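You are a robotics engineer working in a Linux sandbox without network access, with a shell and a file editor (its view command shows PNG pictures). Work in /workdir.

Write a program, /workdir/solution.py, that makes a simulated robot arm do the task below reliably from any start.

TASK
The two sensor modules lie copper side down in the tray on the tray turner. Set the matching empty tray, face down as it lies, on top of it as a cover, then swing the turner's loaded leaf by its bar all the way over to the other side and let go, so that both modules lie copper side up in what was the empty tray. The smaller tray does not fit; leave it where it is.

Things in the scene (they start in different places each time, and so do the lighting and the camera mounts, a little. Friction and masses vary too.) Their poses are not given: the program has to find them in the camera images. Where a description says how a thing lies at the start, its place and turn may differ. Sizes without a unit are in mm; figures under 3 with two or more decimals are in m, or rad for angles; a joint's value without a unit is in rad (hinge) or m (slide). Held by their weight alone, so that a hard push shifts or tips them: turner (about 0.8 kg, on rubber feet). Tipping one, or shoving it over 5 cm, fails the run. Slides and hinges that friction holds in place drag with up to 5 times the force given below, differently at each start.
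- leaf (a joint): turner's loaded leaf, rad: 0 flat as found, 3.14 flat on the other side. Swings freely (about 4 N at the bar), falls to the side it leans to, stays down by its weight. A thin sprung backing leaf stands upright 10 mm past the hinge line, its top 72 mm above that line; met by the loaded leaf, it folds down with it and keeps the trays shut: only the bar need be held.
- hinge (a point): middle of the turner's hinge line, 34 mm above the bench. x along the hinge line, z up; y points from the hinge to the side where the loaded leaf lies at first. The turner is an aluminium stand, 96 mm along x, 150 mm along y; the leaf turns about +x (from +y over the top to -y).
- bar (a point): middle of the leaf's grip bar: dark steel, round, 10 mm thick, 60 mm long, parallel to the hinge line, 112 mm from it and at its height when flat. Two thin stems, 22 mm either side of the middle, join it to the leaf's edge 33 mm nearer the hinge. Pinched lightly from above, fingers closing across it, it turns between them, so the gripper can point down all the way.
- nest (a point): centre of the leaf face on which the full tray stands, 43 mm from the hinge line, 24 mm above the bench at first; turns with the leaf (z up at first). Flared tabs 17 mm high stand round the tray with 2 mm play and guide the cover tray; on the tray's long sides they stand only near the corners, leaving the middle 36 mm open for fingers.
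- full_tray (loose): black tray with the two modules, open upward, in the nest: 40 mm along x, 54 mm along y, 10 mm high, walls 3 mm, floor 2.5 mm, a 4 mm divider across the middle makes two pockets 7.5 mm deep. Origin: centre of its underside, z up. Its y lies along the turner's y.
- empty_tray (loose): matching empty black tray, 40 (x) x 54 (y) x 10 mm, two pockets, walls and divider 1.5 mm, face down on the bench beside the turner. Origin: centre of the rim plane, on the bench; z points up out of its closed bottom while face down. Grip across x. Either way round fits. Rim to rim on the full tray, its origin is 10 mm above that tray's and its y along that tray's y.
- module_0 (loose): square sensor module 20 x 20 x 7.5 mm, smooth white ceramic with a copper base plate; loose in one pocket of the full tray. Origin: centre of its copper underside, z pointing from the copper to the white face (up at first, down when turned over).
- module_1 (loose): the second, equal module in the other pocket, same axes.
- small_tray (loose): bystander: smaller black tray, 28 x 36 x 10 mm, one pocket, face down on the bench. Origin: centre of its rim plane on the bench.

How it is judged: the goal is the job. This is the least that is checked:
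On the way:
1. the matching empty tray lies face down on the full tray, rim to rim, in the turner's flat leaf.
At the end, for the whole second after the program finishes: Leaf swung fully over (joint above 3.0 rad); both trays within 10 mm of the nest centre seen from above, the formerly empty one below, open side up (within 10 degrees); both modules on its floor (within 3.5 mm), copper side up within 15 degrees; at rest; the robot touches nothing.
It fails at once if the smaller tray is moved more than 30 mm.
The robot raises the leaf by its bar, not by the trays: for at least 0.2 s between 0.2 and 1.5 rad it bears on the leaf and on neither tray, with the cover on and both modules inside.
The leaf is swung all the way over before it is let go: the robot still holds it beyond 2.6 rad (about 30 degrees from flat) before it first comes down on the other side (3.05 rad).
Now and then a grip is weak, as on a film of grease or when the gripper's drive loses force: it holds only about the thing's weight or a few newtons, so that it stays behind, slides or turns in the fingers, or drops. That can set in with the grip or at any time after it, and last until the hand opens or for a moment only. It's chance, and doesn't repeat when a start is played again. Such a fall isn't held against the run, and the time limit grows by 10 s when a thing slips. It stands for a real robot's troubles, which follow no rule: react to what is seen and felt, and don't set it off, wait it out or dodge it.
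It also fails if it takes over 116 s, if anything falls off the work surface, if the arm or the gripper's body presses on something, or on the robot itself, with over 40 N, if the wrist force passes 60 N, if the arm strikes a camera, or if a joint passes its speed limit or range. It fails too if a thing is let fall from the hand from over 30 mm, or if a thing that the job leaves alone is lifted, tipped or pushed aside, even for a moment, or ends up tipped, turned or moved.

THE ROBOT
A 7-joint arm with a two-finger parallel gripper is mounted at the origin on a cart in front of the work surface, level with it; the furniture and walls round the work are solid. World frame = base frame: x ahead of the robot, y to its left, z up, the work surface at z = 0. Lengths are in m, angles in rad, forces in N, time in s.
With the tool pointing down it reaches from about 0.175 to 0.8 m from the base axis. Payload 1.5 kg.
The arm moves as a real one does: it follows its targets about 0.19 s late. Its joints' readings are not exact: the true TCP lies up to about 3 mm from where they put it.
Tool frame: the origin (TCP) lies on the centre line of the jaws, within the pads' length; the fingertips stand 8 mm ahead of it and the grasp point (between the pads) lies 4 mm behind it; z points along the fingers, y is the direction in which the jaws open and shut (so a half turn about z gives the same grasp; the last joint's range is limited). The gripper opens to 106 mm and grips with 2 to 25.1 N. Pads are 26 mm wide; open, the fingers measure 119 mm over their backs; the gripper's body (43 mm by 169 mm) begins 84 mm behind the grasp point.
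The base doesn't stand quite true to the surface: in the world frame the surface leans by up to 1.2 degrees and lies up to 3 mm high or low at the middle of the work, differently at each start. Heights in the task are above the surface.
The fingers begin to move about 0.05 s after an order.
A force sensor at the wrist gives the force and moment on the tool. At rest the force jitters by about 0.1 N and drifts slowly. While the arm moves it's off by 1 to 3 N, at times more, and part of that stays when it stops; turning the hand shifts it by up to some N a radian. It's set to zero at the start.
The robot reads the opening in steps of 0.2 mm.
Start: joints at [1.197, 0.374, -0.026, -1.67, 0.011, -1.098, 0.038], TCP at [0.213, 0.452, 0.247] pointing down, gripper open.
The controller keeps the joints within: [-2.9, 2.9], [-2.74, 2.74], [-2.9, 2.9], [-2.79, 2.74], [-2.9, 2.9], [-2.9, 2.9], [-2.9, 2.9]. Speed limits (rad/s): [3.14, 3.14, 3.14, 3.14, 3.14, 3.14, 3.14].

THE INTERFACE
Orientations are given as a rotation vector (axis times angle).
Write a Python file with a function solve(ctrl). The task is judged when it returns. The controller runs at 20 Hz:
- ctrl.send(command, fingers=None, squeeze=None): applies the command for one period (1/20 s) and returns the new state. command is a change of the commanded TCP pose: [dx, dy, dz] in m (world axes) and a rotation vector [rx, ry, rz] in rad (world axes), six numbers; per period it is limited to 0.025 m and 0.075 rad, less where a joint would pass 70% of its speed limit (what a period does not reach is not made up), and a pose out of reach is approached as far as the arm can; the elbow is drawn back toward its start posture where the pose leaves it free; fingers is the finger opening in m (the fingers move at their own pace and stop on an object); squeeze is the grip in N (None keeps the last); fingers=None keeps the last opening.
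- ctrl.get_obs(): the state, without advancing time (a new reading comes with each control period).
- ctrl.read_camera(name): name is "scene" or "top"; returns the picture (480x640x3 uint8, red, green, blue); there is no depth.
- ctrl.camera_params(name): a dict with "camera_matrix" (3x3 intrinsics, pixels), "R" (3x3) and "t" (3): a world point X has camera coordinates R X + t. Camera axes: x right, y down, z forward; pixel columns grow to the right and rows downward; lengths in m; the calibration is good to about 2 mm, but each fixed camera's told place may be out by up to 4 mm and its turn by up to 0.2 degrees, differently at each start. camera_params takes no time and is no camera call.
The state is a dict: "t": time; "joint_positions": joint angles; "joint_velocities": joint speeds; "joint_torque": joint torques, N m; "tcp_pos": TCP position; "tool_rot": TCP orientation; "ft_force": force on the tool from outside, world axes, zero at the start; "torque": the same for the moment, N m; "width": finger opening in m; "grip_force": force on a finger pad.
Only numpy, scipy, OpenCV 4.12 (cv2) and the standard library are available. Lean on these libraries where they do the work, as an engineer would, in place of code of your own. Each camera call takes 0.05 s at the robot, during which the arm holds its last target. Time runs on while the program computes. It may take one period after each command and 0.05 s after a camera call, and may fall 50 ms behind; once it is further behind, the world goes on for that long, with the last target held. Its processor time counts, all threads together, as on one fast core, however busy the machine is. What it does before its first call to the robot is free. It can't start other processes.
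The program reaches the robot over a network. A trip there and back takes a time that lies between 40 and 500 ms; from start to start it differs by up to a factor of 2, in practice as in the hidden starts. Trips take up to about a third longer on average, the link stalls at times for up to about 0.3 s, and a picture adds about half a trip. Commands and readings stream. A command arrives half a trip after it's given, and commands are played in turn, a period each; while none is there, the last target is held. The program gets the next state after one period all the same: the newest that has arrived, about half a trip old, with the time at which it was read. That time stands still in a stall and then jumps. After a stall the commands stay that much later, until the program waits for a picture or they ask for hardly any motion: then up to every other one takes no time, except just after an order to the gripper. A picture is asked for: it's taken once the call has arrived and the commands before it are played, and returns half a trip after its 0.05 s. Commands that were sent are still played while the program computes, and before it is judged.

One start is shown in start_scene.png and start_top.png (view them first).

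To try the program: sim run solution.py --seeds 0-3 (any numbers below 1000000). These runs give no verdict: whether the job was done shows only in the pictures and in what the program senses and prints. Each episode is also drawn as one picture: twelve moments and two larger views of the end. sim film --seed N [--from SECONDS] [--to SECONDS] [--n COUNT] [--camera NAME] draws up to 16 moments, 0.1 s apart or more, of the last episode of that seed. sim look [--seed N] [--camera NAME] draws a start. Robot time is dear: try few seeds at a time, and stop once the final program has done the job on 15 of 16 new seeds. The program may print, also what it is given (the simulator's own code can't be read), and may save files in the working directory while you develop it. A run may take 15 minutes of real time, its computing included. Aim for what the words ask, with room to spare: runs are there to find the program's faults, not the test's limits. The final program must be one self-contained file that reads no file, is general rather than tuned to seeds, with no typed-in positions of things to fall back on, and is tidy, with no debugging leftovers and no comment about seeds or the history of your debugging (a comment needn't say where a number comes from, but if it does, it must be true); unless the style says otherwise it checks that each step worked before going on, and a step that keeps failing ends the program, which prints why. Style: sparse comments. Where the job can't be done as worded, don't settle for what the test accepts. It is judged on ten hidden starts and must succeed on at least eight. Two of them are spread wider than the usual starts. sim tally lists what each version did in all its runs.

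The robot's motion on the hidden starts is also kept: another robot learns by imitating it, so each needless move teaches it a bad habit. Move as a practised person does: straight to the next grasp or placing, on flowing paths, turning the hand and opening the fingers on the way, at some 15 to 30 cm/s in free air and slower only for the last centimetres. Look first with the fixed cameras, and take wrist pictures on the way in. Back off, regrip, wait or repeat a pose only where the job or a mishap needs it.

View /workdir/start_scene.png

View /workdir/start_top.png

```bash
cd /workdir; ls -la; sim --help; sim run --help; sim look --help; sim film --help; nproc; python3 -c "import matplotlib, PIL; print('ok')"
```

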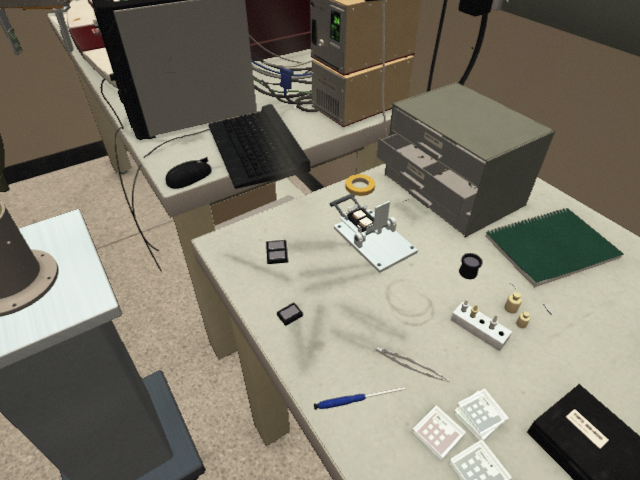

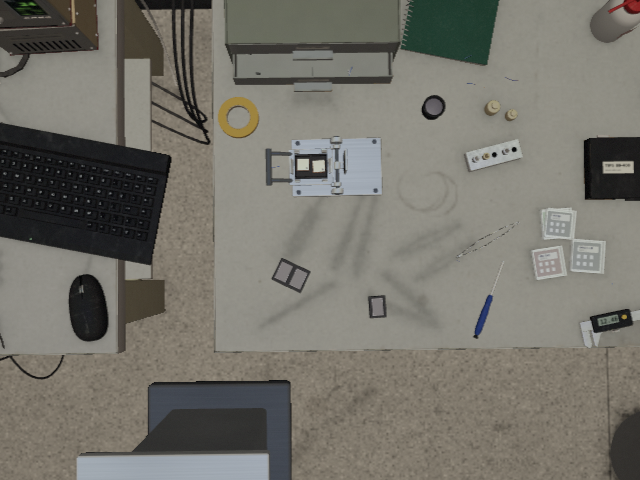

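```text
total 860
drwxr-xr-x  3 agent agent   4096 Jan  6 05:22 .
drwxr-xr-x 23 root  root    4096 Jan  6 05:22 ..
drwxr-xr-x  2 agent agent   4096 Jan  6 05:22 pics
-rw-r--r--  1 agent agent 485798 Jan  1  1970 start_scene.png
-rw-r--r--  1 agent agent 378032 Jan  1  1970 start_top.png
usage: sim [-h] {run,look,film,tally} ...

positional arguments:
  {run,look,film,tally}

options:
  -h, --help            show this help message and exit
usage: sim run [-h] [--seeds SEEDS] [--film] program

positional arguments:
  program

options:
  -h, --help     show this help message and exit
  --seeds SEEDS
  --film
usage: sim look [-h] [--seed SEED] [--camera CAMERA]

options:
  -h, --help       show this help message and exit
  --seed SEED
  --camera CAMERA
usage: sim film [-h] [--seed SEED] [--from START] [--to STOP] [--n N]
                [--camera CAMERA]

options:
  -h, --help       show this help message and exit
  --seed SEED
  --from START
  --to STOP
  --n N
  --camera CAMERA
4
Traceback (most recent call last):
  File "<string>", line 1, in <module>
    import matplotlib, PIL; print('ok')
    ^^^^^^^^^^^^^^^^^^^^^^
ModuleNotFoundError: No module named 'matplotlib'
```

```bash
cd /workdir; mkdir -p data; cat > grab.py <<'E'
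import numpy as np, cv2, pickle, time, os
def solve(ctrl):
    o=ctrl.get_obs(); print(o)
    d={'obs':o}
    for n in ('top','scene'):
        d[n]=[ctrl.read_camera(n) for _ in range(2)]; d[n+'_p']=ctrl.camera_params(n); print(d[n+'_p'], ctrl.get_obs()['t'])
    k=len(os.listdir('data'))
    pickle.dump(d,open('data/g%d_%d.pkl'%(k,int(time.time()*1000)%100000),'wb'))
E
time sim run grab.py --seeds 0-1; ls data pics; sim look --seed 2; ls pics
```

```text
seed 0: ran (2.71 s)
  peaks (forces smoothed over 0.04 s; joint_speed as a share of its limit): {'wrist_N': 0.07, 'joint_speed': 0.0}
  printed:
    {'t': 0.0, 'joint_positions': array([ 1.19737049,  0.37381501, -0.02507376, -1.67669895,  0.01272368,
           -1.09834273,  0.0378366 ]), 'joint_velocities': array([-0.00277027, -0.00070063, -0.00251005, -0.00093996, -0.00046987,
            0.00192292,  0.00036524]), 'joint_torque': array([-7.52422860e-02, -2.62652907e+01, -1.75245949e+00,  9.14661464e+00,
           -6.53920948e-01,  1.22058831e-02,  3.96161549e-02]), 'tcp_pos': array([0.21101901, 0.44961859, 0.24402822]), 'tool_rot': array([ 2.65112677,  1.68125578, -0.01112494]), 'ft_force': array([0., 0., 0.]), 'torque': array([-0.00150987, -0.00097664, -0.00227108]), 'grip_force': 0.0, 'width': 0.10593}
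    {'camera_matrix': array([[820.46788457,   0.        , 313.2051811 ],
           [  0.        , 820.46788457, 237.44315513],
           [  0.        ,   0.        ,   1.        ]]), 'R': array([[ 0.00410983, -0.99994673, -0.00946809],
           [-0.99870124, -0.00362351, -0.05082026],
           [ 0.05078325,  0.00966465, -0.99866293]]), 't': array([-0.23119685,  0.52134032,  1.34646492])} 0.5917
    {'camera_matrix': array([[454.32095289,   0.        , 321.19216799],
           [  0.        , 454.32095289, 229.75039072],
           [  0.        ,   0.        ,   1.        ]]), 'R': array([[ 0.84322507, -0.53671   , -0.03023009],
           [-0.3775458 , -0.55125499, -0.74402762],
           [ 0.38266258,  0.63879599, -0.66746463]]), 't': array([-0.55388605,  0.08432429,  0.8479362 ])} 1.2833
seed 1: ran (3.15 s)
  peaks (forces smoothed over 0.04 s; joint_speed as a share of its limit): {'wrist_N': 0.07, 'joint_speed': 0.0}
  printed:
    {'t': 0.0, 'joint_positions': array([ 1.19760431,  0.37383478, -0.02508003, -1.67683773,  0.01282512,
           -1.09842644,  0.03779092]), 'joint_velocities': array([-0.00324114, -0.00037149, -0.00157549,  0.00061052, -0.00048287,
           -0.00042723,  0.00040686]), 'joint_torque': array([ -0.44806462, -25.69970812,  -1.79113913,   9.33857364,
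            -0.64818403,   0.07838382,   0.03910365]), 'tcp_pos': array([0.21085456, 0.44958925, 0.24396924]), 'tool_rot': array([ 2.65087933,  1.68151855, -0.01151448]), 'ft_force': array([0., 0., 0.]), 'torque': array([ 0.00224112, -0.00512759,  0.00151705]), 'grip_force': 0.0, 'width': 0.10593}
    {'camera_matrix': array([[820.46788457,   0.        , 313.2051811 ],
           [  0.        , 820.46788457, 237.44315513],
           [  0.        ,   0.        ,   1.        ]]), 'R': array([[-0.01925204, -0.99977588,  0.00880594],
           [-0.99976647,  0.0191639 , -0.00998726],
           [ 0.00981626, -0.00899616, -0.99991135]]), 't': array([-0.2397841 ,  0.49564486,  1.3569136 ])} 0.7
    {'camera_matrix': array([[454.32095289,   0.        , 321.19216799],
           [  0.        , 454.32095289, 229.75039072],
           [  0.        ,   0.        ,   1.        ]]), 'R': array([[ 0.84098436, -0.54083017, -0.01574938],
           [-0.37595225, -0.56317226, -0.73586473],
           [ 0.38910823,  0.62477174, -0.67694538]]), 't': array([-0.57307774,  0.10336562,  0.82493721])} 1.7083
2 run
data:
g0_64286.pkl
g1_64329.pkl

pics:
picture: /workdir/pics/look_1.png
look_1.png

real	0m4.951s
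user	0m0.026s
sys	0m0.004s
```

```bash
cd /workdir; cat > grab.py <<'E'
import numpy as np, cv2, pickle, time, os
def solve(ctrl):
    d={'obs':ctrl.get_obs()}
    for n in ('top','scene'):
        d[n]=[ctrl.read_camera(n)]; d[n+'_p']=ctrl.camera_params(n)
    k=len(os.listdir('data'))
    print(k)
    pickle.dump(d,open('data/g%d_%d.pkl'%(k,int(time.time()*1000)%100000),'wb'))
E
sim run grab.py --seeds 2-11 | grep -v peaks | tr '\n' ' '; ls data; cat > v.py <<'E'
import pickle,glob,cv2,numpy as np
fs=sorted(glob.glob('data/g*'),key=lambda f:int(f[6:].split('_')[0]))
D=[pickle.load(open(f,'rb')) for f in fs]
for n in ('top','scene'):
    ims=[d[n][0][:,:,::-1] for d in D]
    cv2.imwrite('pics/all_%s.png'%n,np.vstack([np.hstack(ims[i:i+3]) for i in range(0,12,3)]))
print(np.std(D[0]['top'][0].astype(float)-D[0]['top'][1])/1.41)
E
python3 v.py
```

View /workdir/pics/all_top.png

View /workdir/pics/all_scene.png

```text
seed 2: ran (1.99 s)   printed:     2 seed 3: ran (2.08 s)   printed:     3 seed 4: ran (2.51 s)   printed:     4 seed 5: ran (2.31 s)   printed:     5 seed 6: ran (2.36 s)   printed:     6 seed 7: ran (2.24 s)   printed:     7 seed 8: ran (2.05 s)   printed:     9 seed 9: ran (2.07 s)   printed:     8 seed 10: ran (2.17 s)   printed:     10 seed 11: ran (2.29 s)   printed:     11 10 run g0_64286.pkl
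g10_86525.pkl
g11_87047.pkl
g1_64329.pkl
g2_80712.pkl
g3_81143.pkl
g4_81568.pkl
g5_81588.pkl
g6_83741.pkl
g7_84236.pkl
g8_84544.pkl
g9_84868.pkl
0.7644368538640616
```

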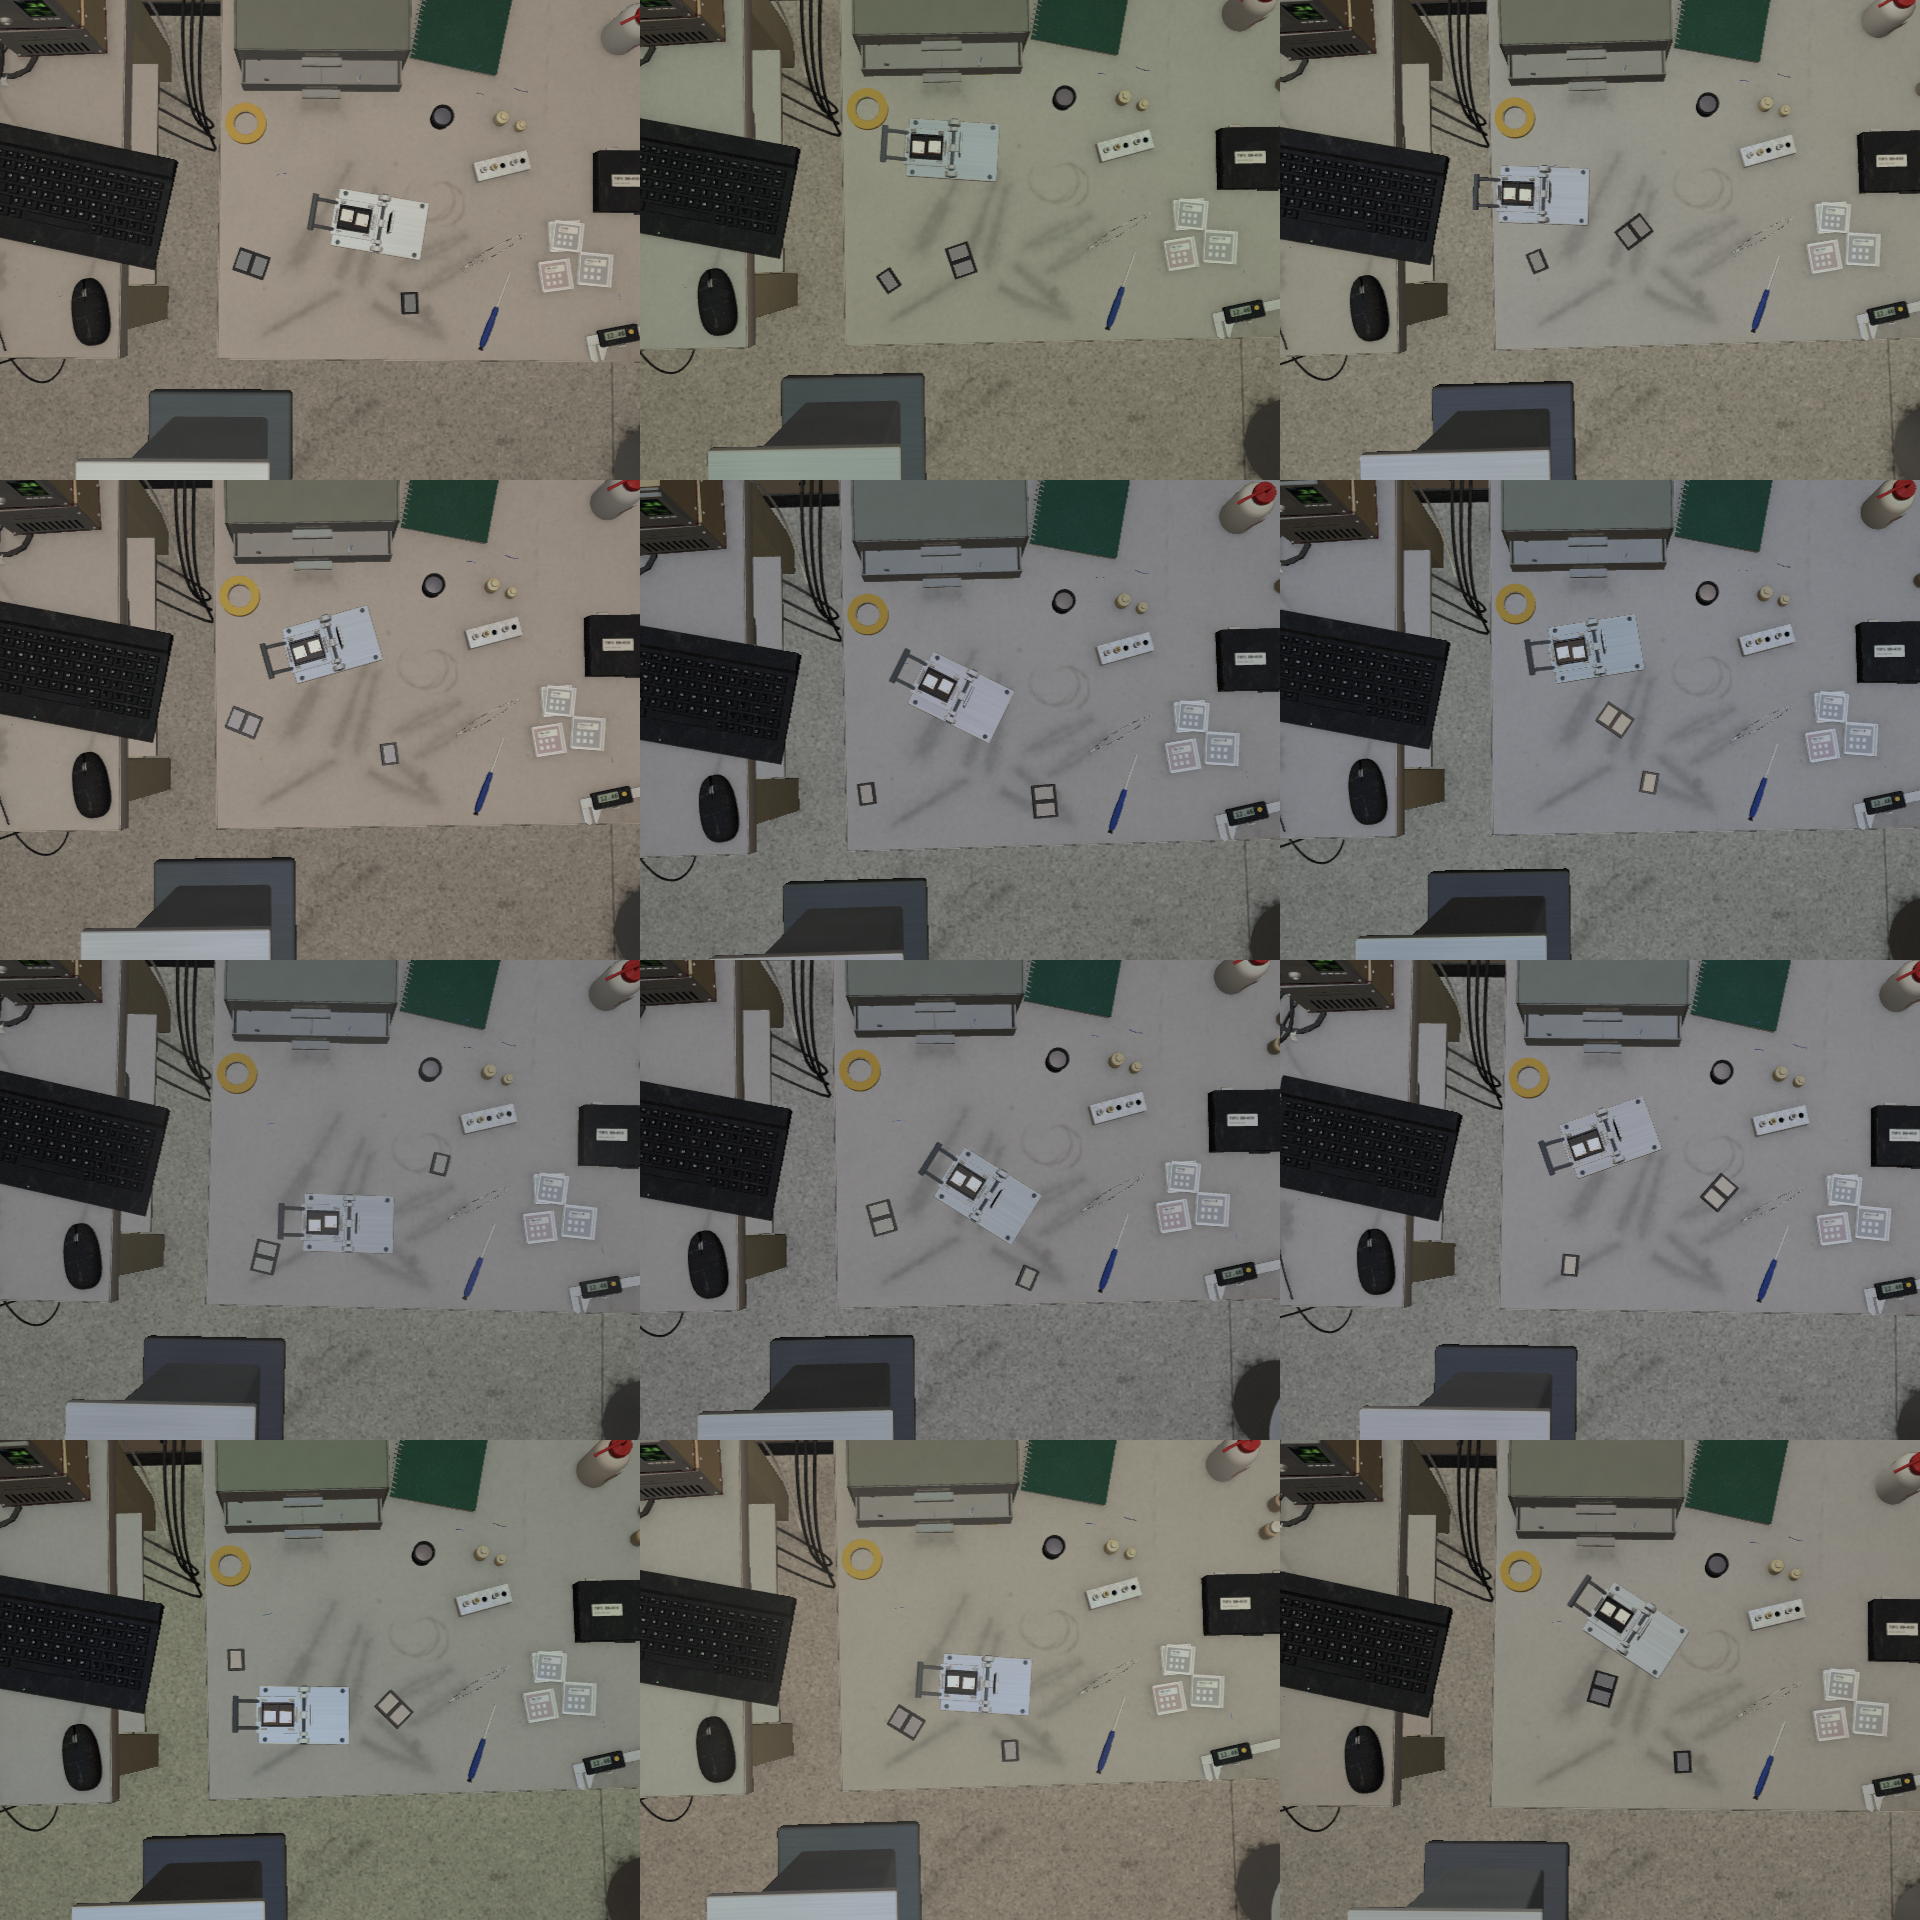

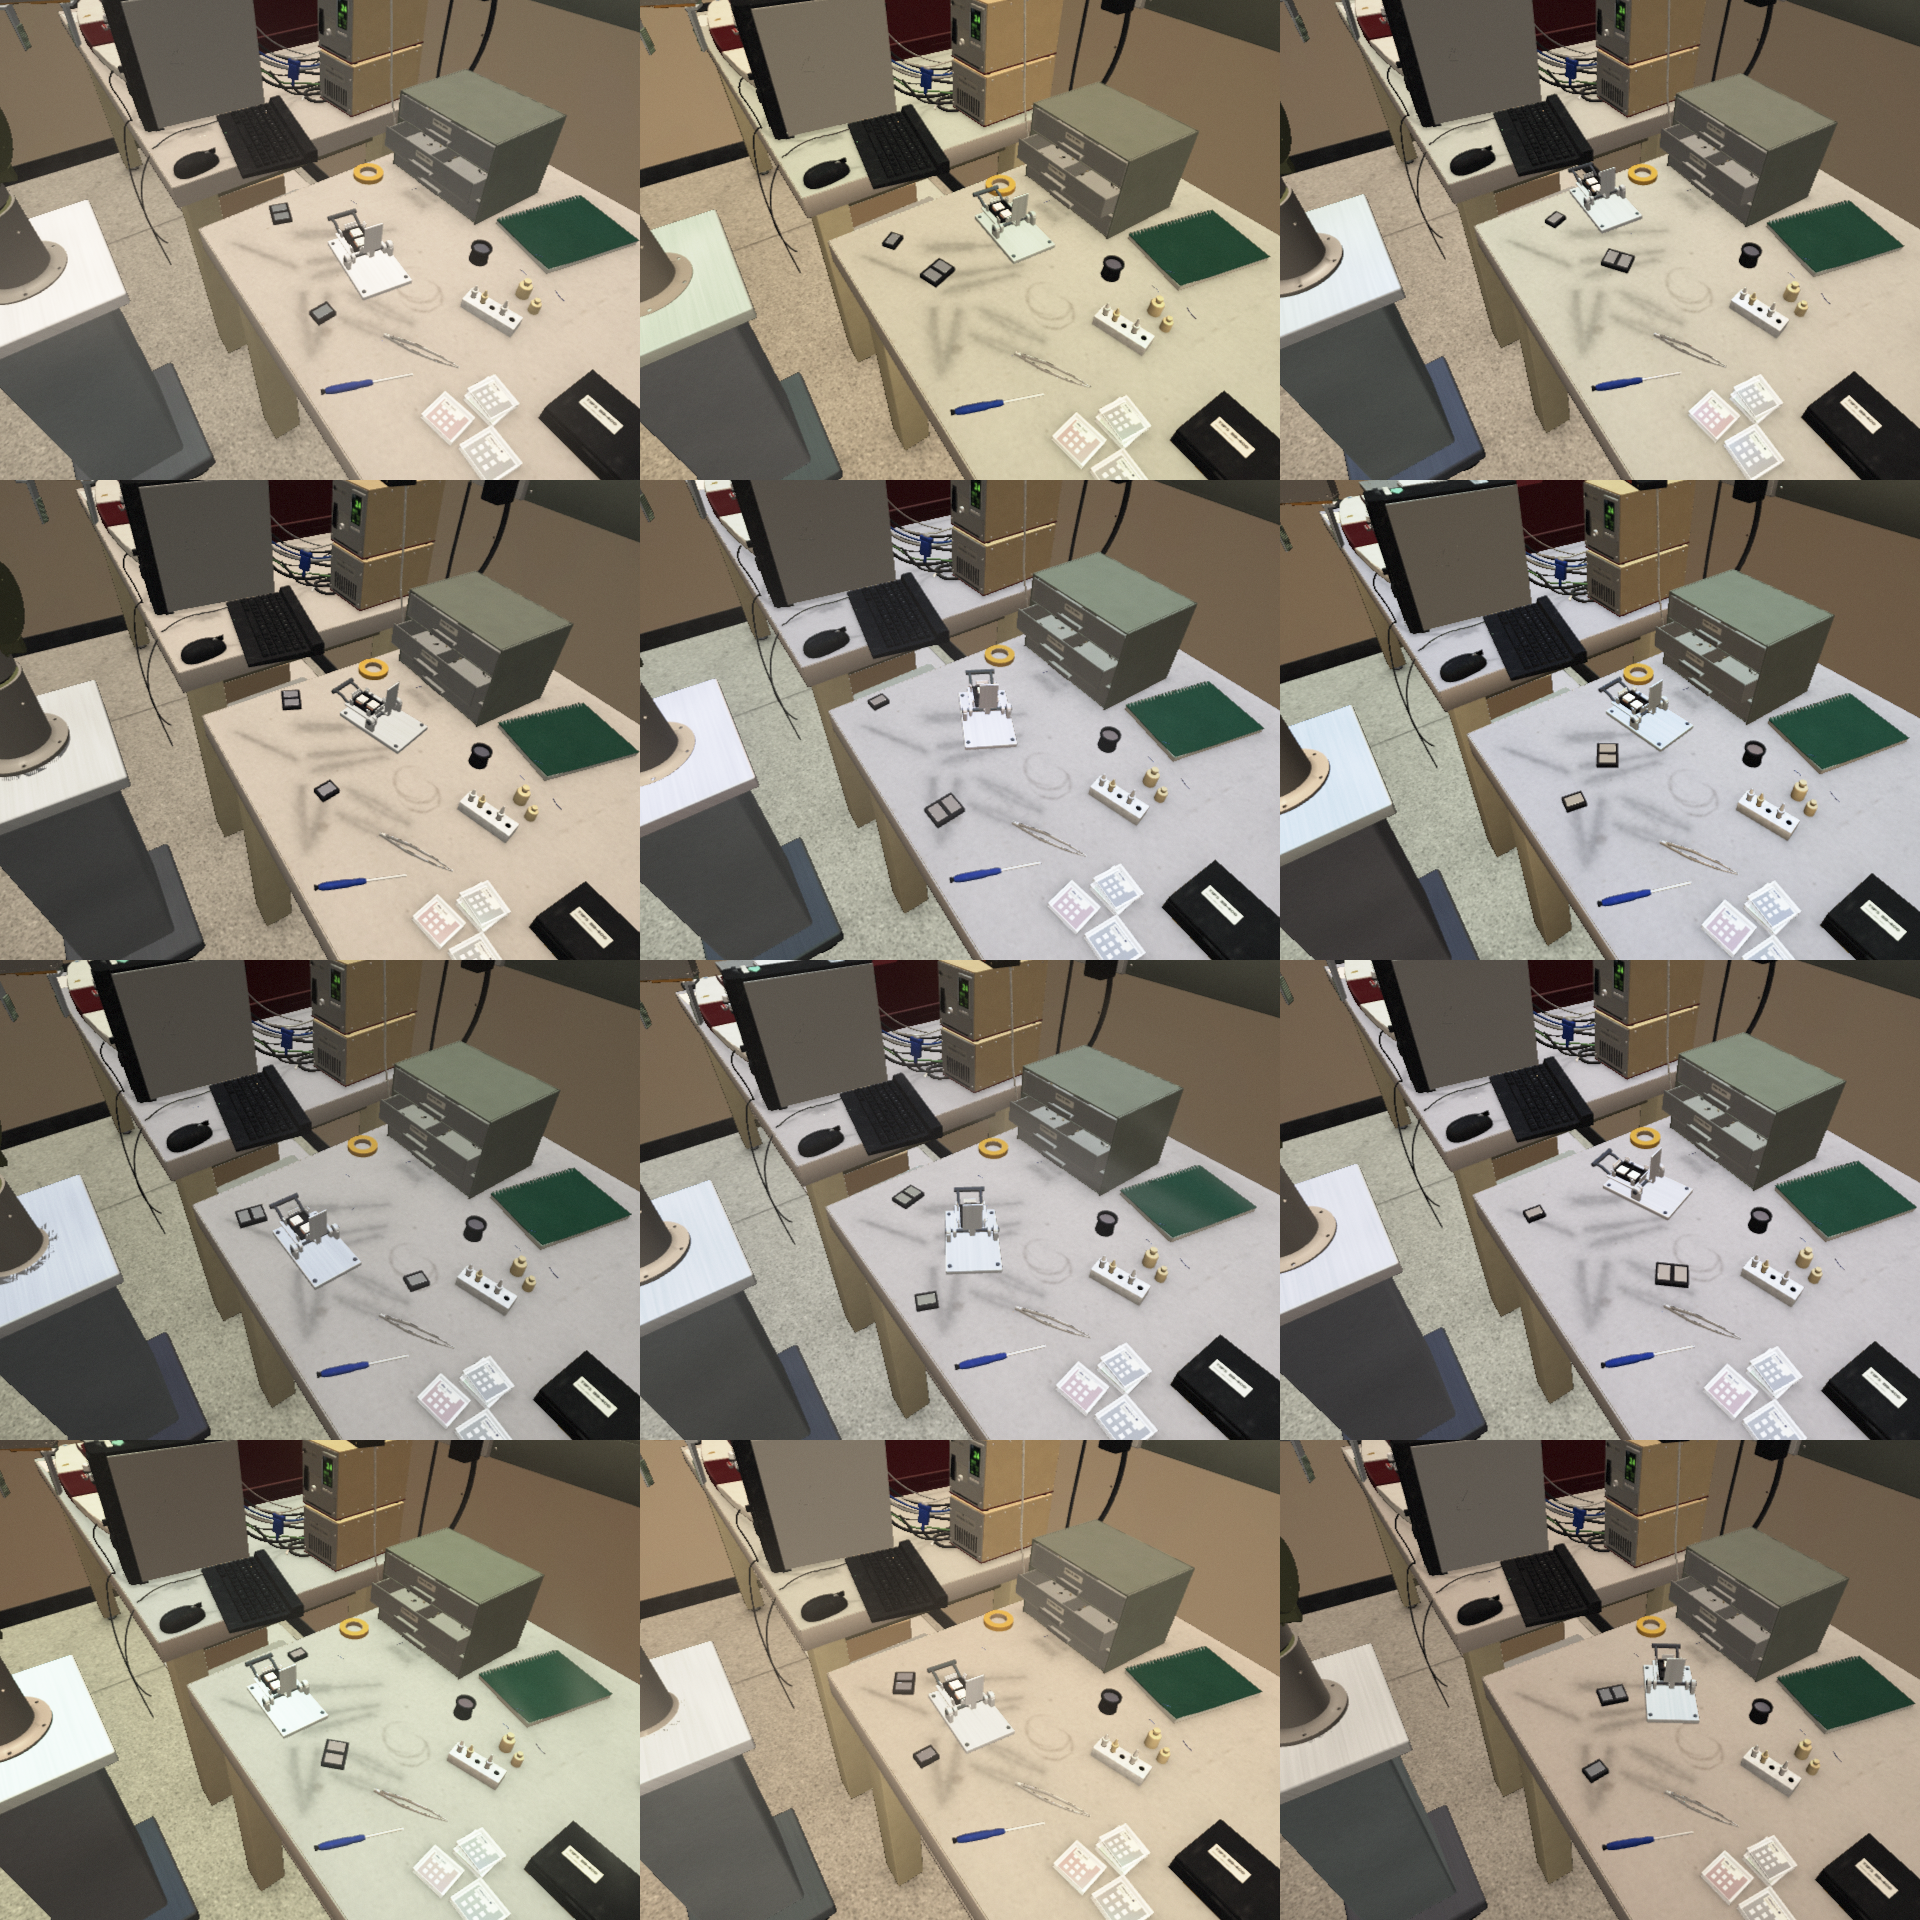

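```bash
cd /workdir; cat > v2.py <<'E'
from v import *
def crop(d,n,c,w,h,s):
    im=d[n][0][:,:,::-1]
    return cv2.resize(im[c[1]-h:c[1]+h,c[0]-w:c[0]+w],None,fx=s,fy=s,interpolation=cv2.INTER_CUBIC)
a=[crop(D[9],'top',(320,275),100,50,8), crop(D[10],'top',(320,250),100,50,8)]
cv2.imwrite('pics/z1.png',np.clip(np.vstack(a)*1.3,0,255).astype(np.uint8))
a=[crop(D[0],'scene',(368,252),50,50,8), crop(D[8],'scene',(365,222),50,50,8),crop(D[7],'scene',(332,268),50,50,8), crop(D[6],'scene',(290,278),50,50,8)]
cv2.imwrite('pics/z2.png',np.vstack([np.hstack(a[:2]),np.hstack(a[2:])]))
for d in D:
    for n in('top','scene'):
        p=d[n+'_p'];print(n,np.round(-p['R'].T@p['t'],3),end=' ')
    print()
E
python3 v2.py
```

View /workdir/pics/z1.png

View /workdir/pics/z2.png

```text
0.7644368538640616
top [ 0.453 -0.242  1.369] scene [ 0.174 -0.792  0.612] 
top [ 0.478 -0.237  1.364] scene [ 0.2   -0.767  0.625] 
top [ 0.435 -0.264  1.389] scene [ 0.168 -0.796  0.616] 
top [ 0.428 -0.254  1.381] scene [ 0.167 -0.78   0.618] 
top [ 0.472 -0.234  1.364] scene [ 0.193 -0.762  0.648] 
top [ 0.43  -0.263  1.391] scene [ 0.178 -0.769  0.609] 
top [ 0.458 -0.262  1.391] scene [ 0.201 -0.761  0.647] 
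top [ 0.444 -0.249  1.359] scene [ 0.156 -0.791  0.604] 
top [ 0.443 -0.235  1.389] scene [ 0.181 -0.75   0.624] 
top [ 0.439 -0.229  1.381] scene [ 0.162 -0.769  0.641] 
top [ 0.462 -0.253  1.396] scene [ 0.169 -0.771  0.617] 
top [ 0.422 -0.232  1.357] scene [ 0.157 -0.758  0.636]
```

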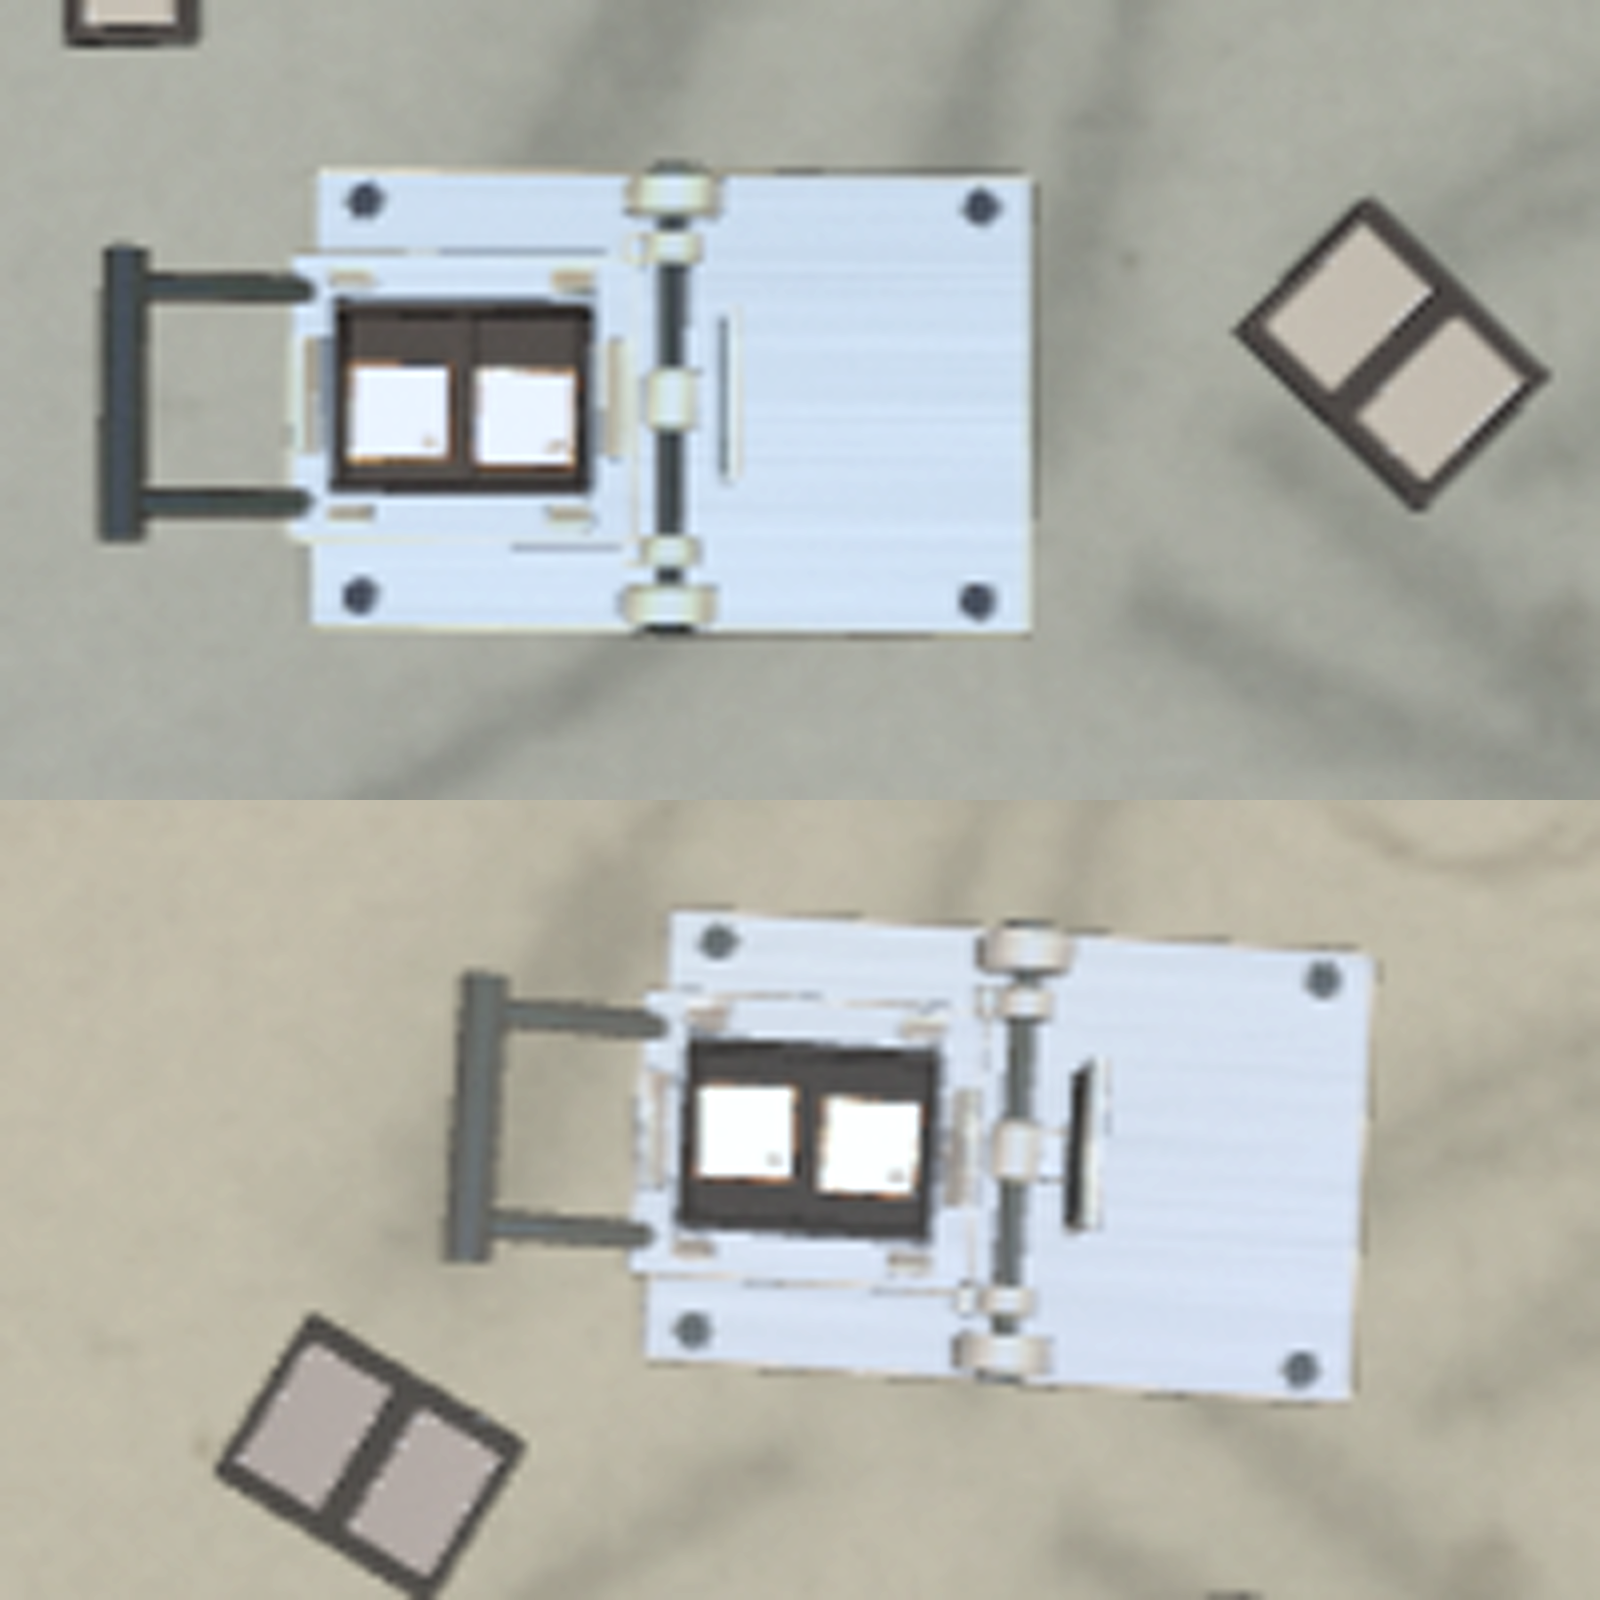

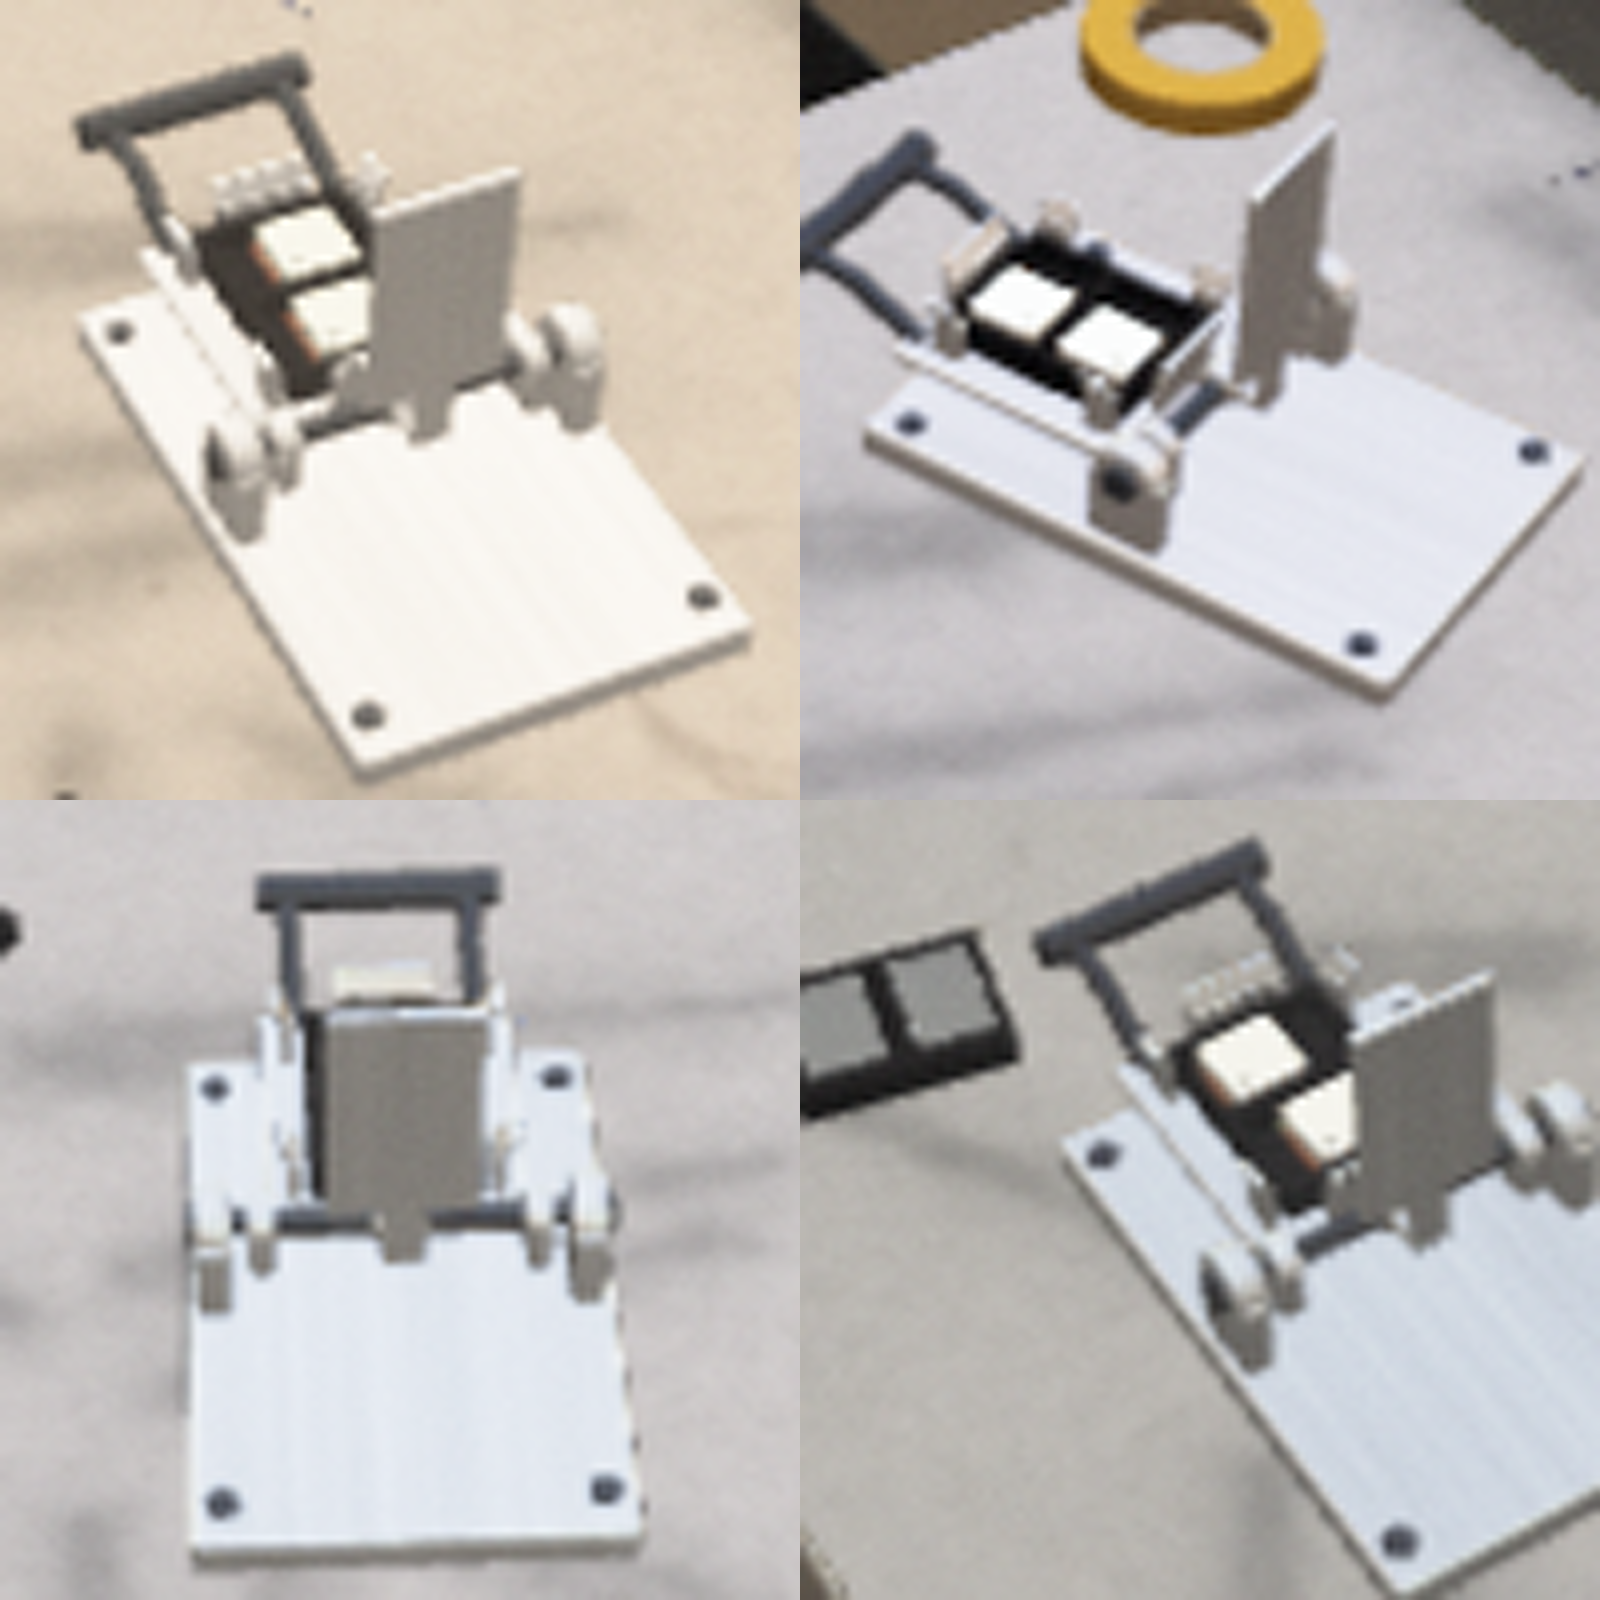

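```bash
cd /workdir; cat > ex1.py <<'E'
import numpy as np, cv2, pickle
from scipy.spatial.transform import Rotation as Rot
def down(y): return Rot.from_euler('z',y)*Rot.from_rotvec([np.pi,0,0])
def solve(ctrl):
    o=ctrl.get_obs(); log=[]; pics=[]
    S={'p':o['tcp_pos'].copy(),'R':Rot.from_rotvec(o['tool_rot']),'o':o}
    def step(p,R,**k):
        S['o']=ctrl.send(np.r_[p-S['p'],(R*S['R'].inv()).as_rotvec()],**k); S['p']=p.copy();S['R']=R
        log.append((p.copy(),R.as_rotvec(),S['o']))
    def move(p,yaw,T,**k):
        p=np.array(p,float);p0=S['p'];R0=S['R'];w=(down(np.radians(yaw))*R0.inv()).as_rotvec();n=int(T*20)
        for i in range(1,n+1):
            s=(1-np.cos(np.pi*i/n))/2
            step(p0+s*(p-p0),Rot.from_rotvec(w*s)*R0,**k)
    def wait(n,**k):
        for _ in range(n): step(S['p'],S['R'],**k)
    def shot():
        wait(12); pics.append({'obs':S['o'],'top':ctrl.read_camera('top'),'scene':ctrl.read_camera('scene')})
    shot()
    move([.38,-.2,.15],-20,3.5,fingers=.065)
    move([.38,-.2,.04],-20,1);shot()
    for y in (-55,-90,-125,-160):
        move([.38,-.2,.04],y,.8);shot()
    move([.38,-.2,.04],20,3.6);shot()
    move([.38,-.2,.04],-20,.8,fingers=.04);wait(5);shot()
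    move([.38,-.2,.02],-20,.5);wait(10)
    f0=S['o']['ft_force'][2]
    for i in range(100):
        step(S['p']-[0,0,.0003],S['R'])
        if S['o']['ft_force'][2]-f0>3:break
    shot()
    move([.38,-.2,.04],-20,.6,fingers=0,squeeze=10);wait(10);shot()
    pickle.dump(dict(log=log,pics=pics,cp={n:ctrl.camera_params(n) for n in('top','scene')}),open('data/ex1.pkl','wb'))
E
cat > t0.py <<'E'
from v import *
def back(p,u,z):
    C=-p['R'].T@p['t'];r=p['R'].T@np.linalg.solve(p['camera_matrix'],[*u,1]);return C+r*(z-C[2])/r[2]
p=D[3]['top_p']
for u in [(244,242),(389,274),(322,165),(215,340),(215,20),(310,85),(432,106),(90,310),(470,150)]: print(u,back(p,u,0).round(3))
print(back(D[3]['scene_p'],(155,135),0),back(D[3]['scene_p'],(270,110),0))
E
python3 t0.py
```

```text
0.7644368538640616
(244, 242) [ 0.496 -0.124  0.   ]
(389, 274) [ 0.439 -0.367  0.   ]
(322, 165) [ 0.625 -0.257  0.   ]
(215, 340) [ 0.332 -0.074  0.   ]
(215, 20) [ 0.878 -0.077  0.   ]
(310, 85) [ 0.763 -0.238  0.   ]
(432, 106) [ 0.723 -0.445  0.   ]
(90, 310) [0.385 0.136 0.   ]
(470, 150) [ 0.647 -0.508  0.   ]
[0.33711758 0.3592764  0.        ] [0.67078695 0.35707227 0.        ]
```

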